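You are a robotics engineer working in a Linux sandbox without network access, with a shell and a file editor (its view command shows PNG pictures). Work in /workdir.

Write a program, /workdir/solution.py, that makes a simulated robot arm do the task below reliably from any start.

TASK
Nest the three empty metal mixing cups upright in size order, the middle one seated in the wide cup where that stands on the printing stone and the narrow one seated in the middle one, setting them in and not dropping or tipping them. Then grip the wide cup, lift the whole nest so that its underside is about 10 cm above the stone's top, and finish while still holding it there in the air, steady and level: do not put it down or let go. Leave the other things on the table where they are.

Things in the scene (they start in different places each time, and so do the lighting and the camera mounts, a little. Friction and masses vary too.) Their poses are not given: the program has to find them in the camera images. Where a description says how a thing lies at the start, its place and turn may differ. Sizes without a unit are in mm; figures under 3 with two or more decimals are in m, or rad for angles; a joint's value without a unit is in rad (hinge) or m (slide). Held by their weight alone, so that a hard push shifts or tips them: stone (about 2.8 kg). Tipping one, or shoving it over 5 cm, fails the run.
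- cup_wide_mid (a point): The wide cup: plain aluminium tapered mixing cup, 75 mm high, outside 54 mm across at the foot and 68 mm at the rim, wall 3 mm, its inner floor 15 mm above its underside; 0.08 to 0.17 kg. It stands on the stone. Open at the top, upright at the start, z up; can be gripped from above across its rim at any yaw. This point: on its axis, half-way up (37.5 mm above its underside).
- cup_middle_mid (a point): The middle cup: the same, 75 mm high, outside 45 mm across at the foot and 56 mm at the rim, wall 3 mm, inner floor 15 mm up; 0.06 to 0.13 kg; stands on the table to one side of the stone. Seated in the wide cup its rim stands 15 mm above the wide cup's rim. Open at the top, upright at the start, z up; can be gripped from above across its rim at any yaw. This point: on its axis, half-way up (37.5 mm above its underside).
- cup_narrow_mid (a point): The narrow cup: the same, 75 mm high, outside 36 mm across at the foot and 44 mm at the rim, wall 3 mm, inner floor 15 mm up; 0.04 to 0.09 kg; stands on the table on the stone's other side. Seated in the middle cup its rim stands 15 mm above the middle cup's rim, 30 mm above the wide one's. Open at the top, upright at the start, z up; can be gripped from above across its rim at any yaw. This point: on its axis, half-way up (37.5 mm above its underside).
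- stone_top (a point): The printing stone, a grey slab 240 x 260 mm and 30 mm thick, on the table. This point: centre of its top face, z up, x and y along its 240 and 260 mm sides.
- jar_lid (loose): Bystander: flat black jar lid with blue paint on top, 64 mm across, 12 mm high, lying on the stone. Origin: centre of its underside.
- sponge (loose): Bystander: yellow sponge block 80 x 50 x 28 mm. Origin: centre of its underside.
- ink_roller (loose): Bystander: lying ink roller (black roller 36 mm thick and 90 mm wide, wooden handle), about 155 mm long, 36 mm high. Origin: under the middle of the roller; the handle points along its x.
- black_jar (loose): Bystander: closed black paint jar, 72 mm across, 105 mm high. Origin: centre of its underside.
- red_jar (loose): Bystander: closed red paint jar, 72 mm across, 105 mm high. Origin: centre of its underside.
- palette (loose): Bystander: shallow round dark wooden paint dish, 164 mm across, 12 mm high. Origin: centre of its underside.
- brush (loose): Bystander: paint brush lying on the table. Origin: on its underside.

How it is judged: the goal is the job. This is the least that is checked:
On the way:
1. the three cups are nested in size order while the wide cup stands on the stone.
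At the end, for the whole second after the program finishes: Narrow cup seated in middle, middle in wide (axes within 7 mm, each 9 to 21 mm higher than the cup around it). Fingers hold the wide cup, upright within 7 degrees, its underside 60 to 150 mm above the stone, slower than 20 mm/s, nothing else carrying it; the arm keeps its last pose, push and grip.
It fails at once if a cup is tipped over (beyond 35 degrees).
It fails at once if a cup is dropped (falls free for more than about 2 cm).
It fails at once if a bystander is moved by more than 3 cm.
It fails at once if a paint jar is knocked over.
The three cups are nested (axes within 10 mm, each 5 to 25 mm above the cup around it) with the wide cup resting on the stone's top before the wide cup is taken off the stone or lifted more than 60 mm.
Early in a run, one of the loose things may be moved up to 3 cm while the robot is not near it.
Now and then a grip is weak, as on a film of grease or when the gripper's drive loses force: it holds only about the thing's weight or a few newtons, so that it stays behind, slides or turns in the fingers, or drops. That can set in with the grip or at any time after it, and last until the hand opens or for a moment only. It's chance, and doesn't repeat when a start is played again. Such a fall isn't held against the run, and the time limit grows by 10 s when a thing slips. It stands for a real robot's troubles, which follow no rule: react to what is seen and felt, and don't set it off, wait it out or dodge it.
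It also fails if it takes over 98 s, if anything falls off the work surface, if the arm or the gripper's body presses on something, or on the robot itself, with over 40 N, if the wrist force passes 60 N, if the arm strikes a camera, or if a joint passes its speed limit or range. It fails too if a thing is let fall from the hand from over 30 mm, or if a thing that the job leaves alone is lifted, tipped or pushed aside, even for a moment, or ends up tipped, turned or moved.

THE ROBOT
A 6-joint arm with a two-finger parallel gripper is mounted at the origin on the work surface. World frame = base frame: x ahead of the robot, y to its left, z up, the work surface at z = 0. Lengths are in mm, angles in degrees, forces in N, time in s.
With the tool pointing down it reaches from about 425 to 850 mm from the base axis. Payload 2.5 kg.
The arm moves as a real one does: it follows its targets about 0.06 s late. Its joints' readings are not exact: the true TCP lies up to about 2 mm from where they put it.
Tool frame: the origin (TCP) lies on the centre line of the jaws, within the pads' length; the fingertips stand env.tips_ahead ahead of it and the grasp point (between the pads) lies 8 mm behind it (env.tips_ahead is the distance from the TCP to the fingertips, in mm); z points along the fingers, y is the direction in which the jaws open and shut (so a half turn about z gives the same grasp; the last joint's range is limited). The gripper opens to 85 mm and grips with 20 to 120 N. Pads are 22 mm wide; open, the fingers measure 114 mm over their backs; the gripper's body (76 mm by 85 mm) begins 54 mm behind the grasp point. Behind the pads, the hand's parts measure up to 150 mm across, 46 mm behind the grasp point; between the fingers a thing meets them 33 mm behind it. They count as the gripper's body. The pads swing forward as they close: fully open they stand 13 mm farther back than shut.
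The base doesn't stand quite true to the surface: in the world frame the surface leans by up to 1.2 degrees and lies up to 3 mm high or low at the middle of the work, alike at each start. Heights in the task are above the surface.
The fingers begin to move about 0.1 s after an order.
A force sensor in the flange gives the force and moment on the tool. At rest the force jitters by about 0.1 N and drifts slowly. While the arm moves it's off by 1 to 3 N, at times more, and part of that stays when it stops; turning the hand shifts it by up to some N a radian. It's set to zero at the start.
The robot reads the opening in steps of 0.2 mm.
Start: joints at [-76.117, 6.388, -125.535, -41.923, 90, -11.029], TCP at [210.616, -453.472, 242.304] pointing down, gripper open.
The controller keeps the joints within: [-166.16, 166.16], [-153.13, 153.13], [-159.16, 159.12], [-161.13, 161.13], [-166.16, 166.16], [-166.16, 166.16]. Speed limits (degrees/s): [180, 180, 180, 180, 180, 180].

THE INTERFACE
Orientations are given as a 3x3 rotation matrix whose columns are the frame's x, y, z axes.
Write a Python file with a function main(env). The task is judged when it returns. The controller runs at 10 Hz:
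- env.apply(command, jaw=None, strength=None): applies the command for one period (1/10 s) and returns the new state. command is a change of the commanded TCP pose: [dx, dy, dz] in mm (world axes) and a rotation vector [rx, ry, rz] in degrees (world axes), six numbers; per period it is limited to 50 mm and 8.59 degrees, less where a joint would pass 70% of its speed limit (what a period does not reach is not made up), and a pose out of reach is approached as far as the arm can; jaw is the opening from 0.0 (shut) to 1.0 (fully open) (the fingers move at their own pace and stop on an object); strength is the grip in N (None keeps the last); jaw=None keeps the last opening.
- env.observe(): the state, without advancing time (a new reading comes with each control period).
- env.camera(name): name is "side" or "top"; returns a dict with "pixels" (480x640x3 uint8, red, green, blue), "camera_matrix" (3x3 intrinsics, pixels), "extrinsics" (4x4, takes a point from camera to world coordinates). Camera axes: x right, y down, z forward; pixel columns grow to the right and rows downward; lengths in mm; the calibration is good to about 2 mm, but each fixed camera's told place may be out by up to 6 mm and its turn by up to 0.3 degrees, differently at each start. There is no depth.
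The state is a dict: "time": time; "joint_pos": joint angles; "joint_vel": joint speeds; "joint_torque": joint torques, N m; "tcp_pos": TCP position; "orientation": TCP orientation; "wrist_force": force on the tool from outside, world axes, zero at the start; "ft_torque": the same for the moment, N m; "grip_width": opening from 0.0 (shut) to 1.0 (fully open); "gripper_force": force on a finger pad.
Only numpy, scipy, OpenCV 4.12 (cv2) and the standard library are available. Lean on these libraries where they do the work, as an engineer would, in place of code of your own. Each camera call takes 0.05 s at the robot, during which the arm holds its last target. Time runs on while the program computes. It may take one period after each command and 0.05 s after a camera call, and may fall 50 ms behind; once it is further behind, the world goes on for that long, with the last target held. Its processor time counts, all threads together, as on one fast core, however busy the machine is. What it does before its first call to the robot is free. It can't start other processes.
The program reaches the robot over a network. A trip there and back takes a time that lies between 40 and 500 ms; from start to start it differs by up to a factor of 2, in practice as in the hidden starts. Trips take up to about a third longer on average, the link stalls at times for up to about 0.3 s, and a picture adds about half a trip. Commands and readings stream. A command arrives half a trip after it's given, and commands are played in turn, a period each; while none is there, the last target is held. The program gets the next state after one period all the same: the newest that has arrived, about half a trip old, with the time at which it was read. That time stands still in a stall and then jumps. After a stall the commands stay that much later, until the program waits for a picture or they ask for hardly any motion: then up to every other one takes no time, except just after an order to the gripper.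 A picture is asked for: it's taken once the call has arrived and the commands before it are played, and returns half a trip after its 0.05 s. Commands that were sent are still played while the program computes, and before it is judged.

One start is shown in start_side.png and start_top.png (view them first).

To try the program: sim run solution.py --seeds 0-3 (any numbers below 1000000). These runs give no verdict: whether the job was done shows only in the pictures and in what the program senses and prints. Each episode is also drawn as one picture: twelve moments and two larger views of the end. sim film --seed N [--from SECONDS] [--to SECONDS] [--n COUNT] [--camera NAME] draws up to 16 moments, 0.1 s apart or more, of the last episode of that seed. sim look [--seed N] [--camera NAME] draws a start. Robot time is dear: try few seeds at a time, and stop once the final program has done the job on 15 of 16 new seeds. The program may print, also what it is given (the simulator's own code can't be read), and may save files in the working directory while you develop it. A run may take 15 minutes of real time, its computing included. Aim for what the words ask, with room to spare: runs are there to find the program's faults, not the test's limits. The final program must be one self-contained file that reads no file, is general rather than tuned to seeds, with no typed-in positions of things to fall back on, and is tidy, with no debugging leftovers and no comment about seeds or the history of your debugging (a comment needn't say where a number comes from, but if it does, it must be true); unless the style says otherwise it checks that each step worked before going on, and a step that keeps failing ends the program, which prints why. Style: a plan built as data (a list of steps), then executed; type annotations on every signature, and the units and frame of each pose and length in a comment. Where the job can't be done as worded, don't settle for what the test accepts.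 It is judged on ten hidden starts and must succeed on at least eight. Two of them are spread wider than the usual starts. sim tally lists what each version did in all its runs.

View /workdir/start_side.png

View /workdir/start_top.png

```bash
cd /workdir; ls -la; sim --help; sim run --help; sim look --help; sim film --help; nproc; python3 -V
```

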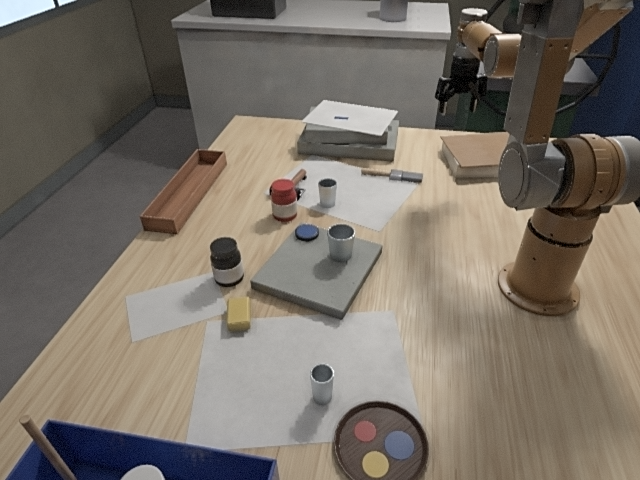

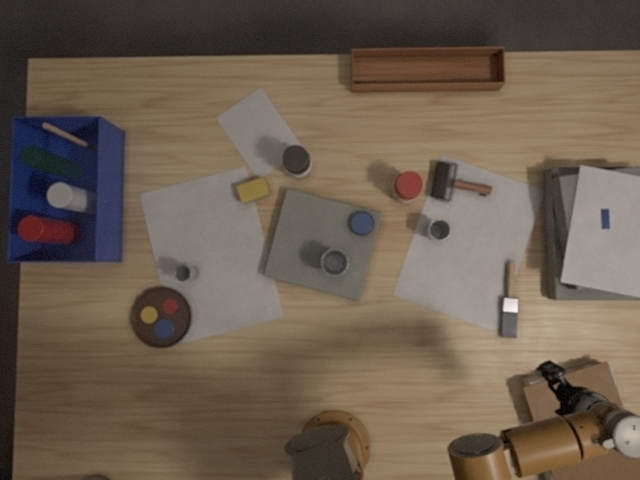

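```text
total 796
drwxr-xr-x  3 agent agent   4096 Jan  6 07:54 .
drwxr-xr-x 23 root  root    4096 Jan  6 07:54 ..
drwxr-xr-x  2 agent agent   4096 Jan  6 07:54 pics
-rw-r--r--  1 agent agent 425362 Jan  1  1970 start_side.png
-rw-r--r--  1 agent agent 373752 Jan  1  1970 start_top.png
usage: sim [-h] {run,look,film,tally} ...

positional arguments:
  {run,look,film,tally}

options:
  -h, --help            show this help message and exit
usage: sim run [-h] [--seeds SEEDS] [--film] program

positional arguments:
  program

options:
  -h, --help     show this help message and exit
  --seeds SEEDS
  --film
usage: sim look [-h] [--seed SEED] [--camera CAMERA]

options:
  -h, --help       show this help message and exit
  --seed SEED
  --camera CAMERA
usage: sim film [-h] [--seed SEED] [--from START] [--to STOP] [--n N]
                [--camera CAMERA]

options:
  -h, --help       show this help message and exit
  --seed SEED
  --from START
  --to STOP
  --n N
  --camera CAMERA
4
Python 3.13.15
```

```bash
cd /workdir; for s in 1 2 3; do sim look --seed $s; done; ls -la pics; python3 -c "import cv2,scipy,numpy;print(cv2.__version__,scipy.__version__,numpy.__version__)"; pip list 2>/dev/null; sim tally
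```

```text
picture: /workdir/pics/look_1.png
picture: /workdir/pics/look_2.png
picture: /workdir/pics/look_3.png
total 1228
drwxr-xr-x 2 agent agent   4096 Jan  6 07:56 .
drwxr-xr-x 3 agent agent   4096 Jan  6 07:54 ..
-rw-r--r-- 1 agent agent 410266 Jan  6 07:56 look_1.png
-rw-r--r-- 1 agent agent 413706 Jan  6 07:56 look_2.png
-rw-r--r-- 1 agent agent 417107 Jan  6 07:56 look_3.png
4.12.0 1.16.1 2.3.5
no runs yet
```

View /workdir/pics/look_1.png

View /workdir/pics/look_2.png

View /workdir/pics/look_3.png

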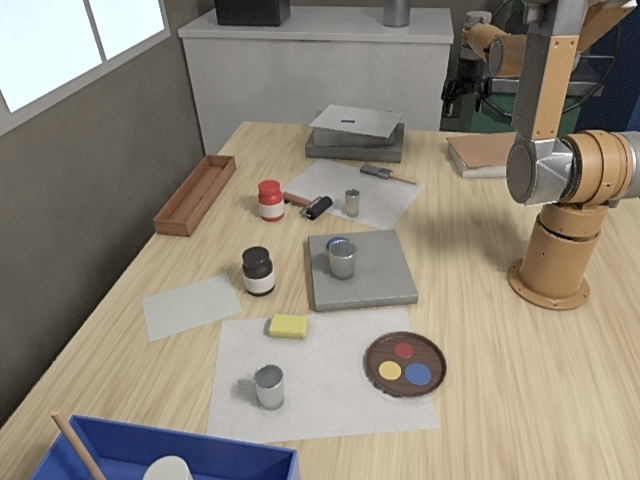

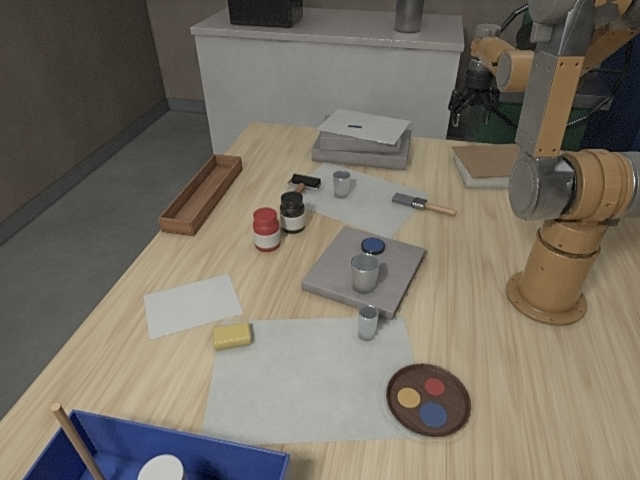

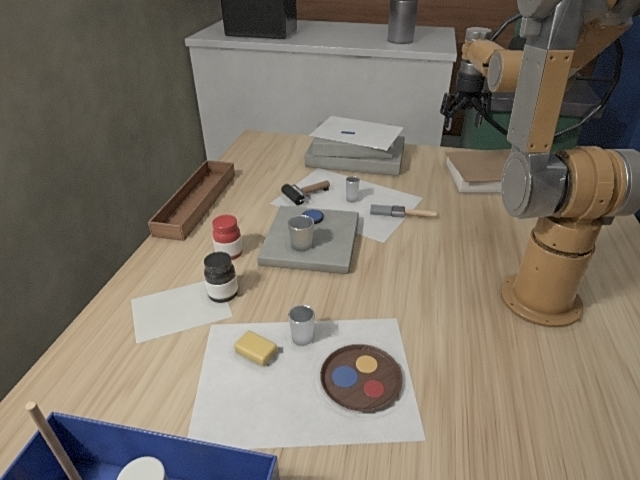

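```bash
cd /workdir; mkdir -p data dev; cat > dev/cap.py <<'E'
import numpy as np, pickle, time, os, glob
def main(env):
    out={'state':env.observe(),'tips':env.tips_ahead}
    print(out, [a for a in dir(env) if not a.startswith('_')])
    for k in range(2):
        for n in('top','side'):
            out[n,k]=env.camera(n); print(env.observe()['time'])
    print(out['top',0]['camera_matrix'],out['top',0]['extrinsics'],out['side',0]['camera_matrix'],out['side',0]['extrinsics'])
    pickle.dump(out,open('/workdir/data/cap_%d.pkl'%time.time_ns(),'wb'))
E
time sim run dev/cap.py --seeds 0-3; ls data pics
```

```text
seed 0: ran (1.92 s)
  peaks (forces smoothed over 0.04 s; joint_speed as a share of its limit): {'wrist_N': 0.05, 'joint_speed': 0.0}
  printed:
    {'state': {'time': 0.0, 'joint_pos': array([ -76.12118371,    6.38960986, -125.93579539,  -41.66626645,
             89.99996469,  -11.03058689]), 'joint_vel': array([ 0.05874517, -0.06551446, -0.05465434, -0.02927929, -0.06813521,
            0.00716426]), 'joint_torque': array([ 1.91582748e-01, -3.05493656e+01,  1.95291570e+01, -5.78541221e+00,
           -5.14064925e-04,  8.29754201e-03]), 'tcp_pos': array([ 209.63095979, -449.62422118,  238.13827288]), 'orientation': array([[ 0.42116909, -0.90697794, -0.00276003],
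           [-0.90691185, -0.42117238,  0.01116789],
           [-0.01129147, -0.00220047, -0.99993383]]), 'wrist_force': array([0., 0., 0.]), 'ft_torque': array([-7.66158797e-05, -1.07800990e-03,  6.52099402e-04]), 'gripper_force': 0.0, 'grip_width': 1.0004683840749415}, 'tips': 11.0} ['MotionError', 'apply', 'camera', 'observe', 'tips_ahead']
    0.1167
    0.2667
    0.4417
    0.5917
    [[454.33688831   0.         327.1558734 ]
     [  0.         454.33688831 236.76948379]
     [  0.           0.           1.        ]] [[-7.34953539e-03 -9.97485856e-01  7.04836911e-02  4.53025681e+02]
     [-9.99912467e-01  6.55530954e-03 -1.14929212e-02  3.85637395e+00]
     [ 1.10019840e-02 -7.05619891e-02 -9.97446721e-01  1.20693561e+03]
     [ 0.00000000e+00  0.00000000e+00  0.00000000e+00  1.00000000e+00]] [[463.76282817   0.         329.46913037]
     [  0.         463.76282817 241.76573285]
     [  0.           0.           1.        ]] [[-9.79958862e-01 -1.33151812e-01  1.48159452e-01  3.64698816e+02]
     [-1.98341024e-01  5.83216085e-01 -7.87730814e-01  8.94000340e+02]
     [ 1.84788098e-02 -8.01329890e-01 -5.97937238e-01  7.50710304e+02]
     [ 0.00000000e+00  0.00000000e+00  0.00000000e+00  1.00000000e+00]]
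seed 1: ran (2.03 s)
  peaks (forces smoothed over 0.04 s; joint_speed as a share of its limit): {'wrist_N': 0.05, 'joint_speed': 0.0}
  printed:
    {'state': {'time': 0.0, 'joint_pos': array([ -76.12064591,    6.39010273, -125.93654541,  -41.66680178,
             90.00011661,  -11.02916437]), 'joint_vel': array([-0.00835631, -0.0182126 , -0.04034275,  0.00706702,  0.11858727,
            0.09183092]), 'joint_torque': array([ 1.96133227e-01, -3.05768824e+01,  1.95395427e+01, -5.78229591e+00,
            2.26741608e-02,  1.94449698e-02]), 'tcp_pos': array([ 209.63475567, -449.61808347,  238.13032597]), 'orientation': array([[ 0.42115505, -0.90698446, -0.00276052],
           [-0.90691822, -0.42115833,  0.01118049],
           [-0.01130314, -0.00220515, -0.99993369]]), 'wrist_force': array([0., 0., 0.]), 'ft_torque': array([0.01249475, 0.00832935, 0.00470816]), 'gripper_force': 0.0, 'grip_width': 1.0004683840749415}, 'tips': 11.0} ['MotionError', 'apply', 'camera', 'observe', 'tips_ahead']
    0.1333
    0.325
    0.5083
    0.6917
    [[454.33688831   0.         327.1558734 ]
     [  0.         454.33688831 236.76948379]
     [  0.           0.           1.        ]] [[-2.04744287e-02 -9.96636256e-01  7.93534539e-02  4.34644459e+02]
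     [-9.99760846e-01  1.97992052e-02 -9.28663298e-03  1.43025875e+01]
     [ 7.68425981e-03 -7.95246147e-02 -9.96803284e-01  1.22856709e+03]
     [ 0.00000000e+00  0.00000000e+00  0.00000000e+00  1.00000000e+00]] [[463.76282817   0.         329.46913037]
     [  0.         463.76282817 241.76573285]
     [  0.           0.           1.        ]] [[-9.85396735e-01 -9.03210340e-02  1.44344675e-01  3.63916888e+02]
     [-1.69581425e-01  5.96959417e-01 -7.84143861e-01  9.08805070e+02]
     [-1.53432285e-02 -7.97170976e-01 -6.03558630e-01  7.66073845e+02]
     [ 0.00000000e+00  0.00000000e+00  0.00000000e+00  1.00000000e+00]]
seed 2: ran (2.07 s)
  peaks (forces smoothed over 0.04 s; joint_speed as a share of its limit): {'wrist_N': 0.05, 'joint_speed': 0.0}
  printed:
    {'state': {'time': 0.0, 'joint_pos': array([ -76.11992203,    6.39012114, -125.93619951,  -41.6663166 ,
             89.99953149,  -11.02873291]), 'joint_vel': array([-0.02045682, -0.0787959 ,  0.10422388,  0.04611568,  0.07156971,
           -0.06418553]), 'joint_torque': array([ 1.91658131e-01, -3.05953794e+01,  1.95283369e+01, -5.78583054e+00,
            1.38999948e-03, -1.52116743e-02]), 'tcp_pos': array([ 209.63839423, -449.61661523,  238.13097009]), 'orientation': array([[ 0.42115967, -0.90698228, -0.00277123],
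           [-0.90691602, -0.42116306,  0.01118067],
           [-0.01130781, -0.00219557, -0.99993365]]), 'wrist_force': array([0., 0., 0.]), 'ft_torque': array([-0.00019181,  0.00181521,  0.00136884]), 'gripper_force': 0.0, 'grip_width': 1.0004683840749415}, 'tips': 11.0} ['MotionError', 'apply', 'camera', 'observe', 'tips_ahead']
    0.2167
    0.3833
    0.575
    0.7167
    [[454.33688831   0.         327.1558734 ]
     [  0.         454.33688831 236.76948379]
     [  0.           0.           1.        ]] [[ 1.21850117e-02 -9.97105709e-01  7.50448513e-02  4.45915523e+02]
     [-9.99323708e-01 -1.47473007e-02 -3.36844775e-02  3.08374696e+01]
     [ 3.46936938e-02 -7.45836533e-02 -9.96611071e-01  1.23529257e+03]
     [ 0.00000000e+00  0.00000000e+00  0.00000000e+00  1.00000000e+00]] [[463.76282817   0.         329.46913037]
     [  0.         463.76282817 241.76573285]
     [  0.           0.           1.        ]] [[-9.79683776e-01 -1.26231597e-01  1.55837362e-01  3.60984880e+02]
     [-2.00461245e-01  5.93456796e-01 -7.79502611e-01  9.12076714e+02]
     [ 5.91511732e-03 -7.94905413e-01 -6.06704538e-01  7.88248437e+02]
     [ 0.00000000e+00  0.00000000e+00  0.00000000e+00  1.00000000e+00]]
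seed 3: ran (2.18 s)
  peaks (forces smoothed over 0.04 s; joint_speed as a share of its limit): {'wrist_N': 0.05, 'joint_speed': 0.0}
  printed:
    {'state': {'time': 0.0, 'joint_pos': array([ -76.12044363,    6.39002437, -125.93673667,  -41.66637772,
             90.00084044,  -11.02944775]), 'joint_vel': array([-0.03643689,  0.01316447,  0.05313746,  0.06543135, -0.00639544,
           -0.04139848]), 'joint_torque': array([ 1.74095136e-01, -3.06264563e+01,  1.95236095e+01, -5.76228844e+00,
            1.12921725e-02, -3.10535460e-03]), 'tcp_pos': array([ 209.63834773, -449.61377353,  238.12783745]), 'orientation': array([[ 0.42116272, -0.90698092, -0.00275054],
           [-0.90691458, -0.42116585,  0.0111926 ],
           [-0.01130991, -0.0022194 , -0.99993358]]), 'wrist_force': array([0., 0., 0.]), 'ft_torque': array([-0.00983642,  0.00154065,  0.00749855]), 'gripper_force': 0.0, 'grip_width': 1.0004683840749415}, 'tips': 11.0} ['MotionError', 'apply', 'camera', 'observe', 'tips_ahead']
    0.1667
    0.3583
    0.6167
    0.8167
    [[454.33688831   0.         327.1558734 ]
     [  0.         454.33688831 236.76948379]
     [  0.           0.           1.        ]] [[ 2.34105771e-02 -9.98686817e-01  4.55695805e-02  4.59995950e+02]
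     [-9.99725920e-01 -2.33784438e-02  1.23804427e-03  1.48276403e+01]
     [-1.71072614e-04 -4.55860741e-02 -9.98960400e-01  1.23411405e+03]
     [ 0.00000000e+00  0.00000000e+00  0.00000000e+00  1.00000000e+00]] [[463.76282817   0.         329.46913037]
     [  0.         463.76282817 241.76573285]
     [  0.           0.           1.        ]] [[-9.81375488e-01 -1.18473875e-01  1.51215385e-01  3.44245629e+02]
     [-1.91822179e-01  5.62103861e-01 -8.04514451e-01  9.17859977e+02]
     [ 1.03151930e-02 -8.18537226e-01 -5.74360867e-01  7.51207022e+02]
     [ 0.00000000e+00  0.00000000e+00  0.00000000e+00  1.00000000e+00]]
4 run
data:
cap_1799222198410871719.pkl
cap_1799222198424025299.pkl
cap_1799222198452158977.pkl
cap_1799222198829007074.pkl

pics:
look_1.png
look_2.png
look_3.png

real	0m5.126s
user	0m0.035s
sys	0m0.007s
```

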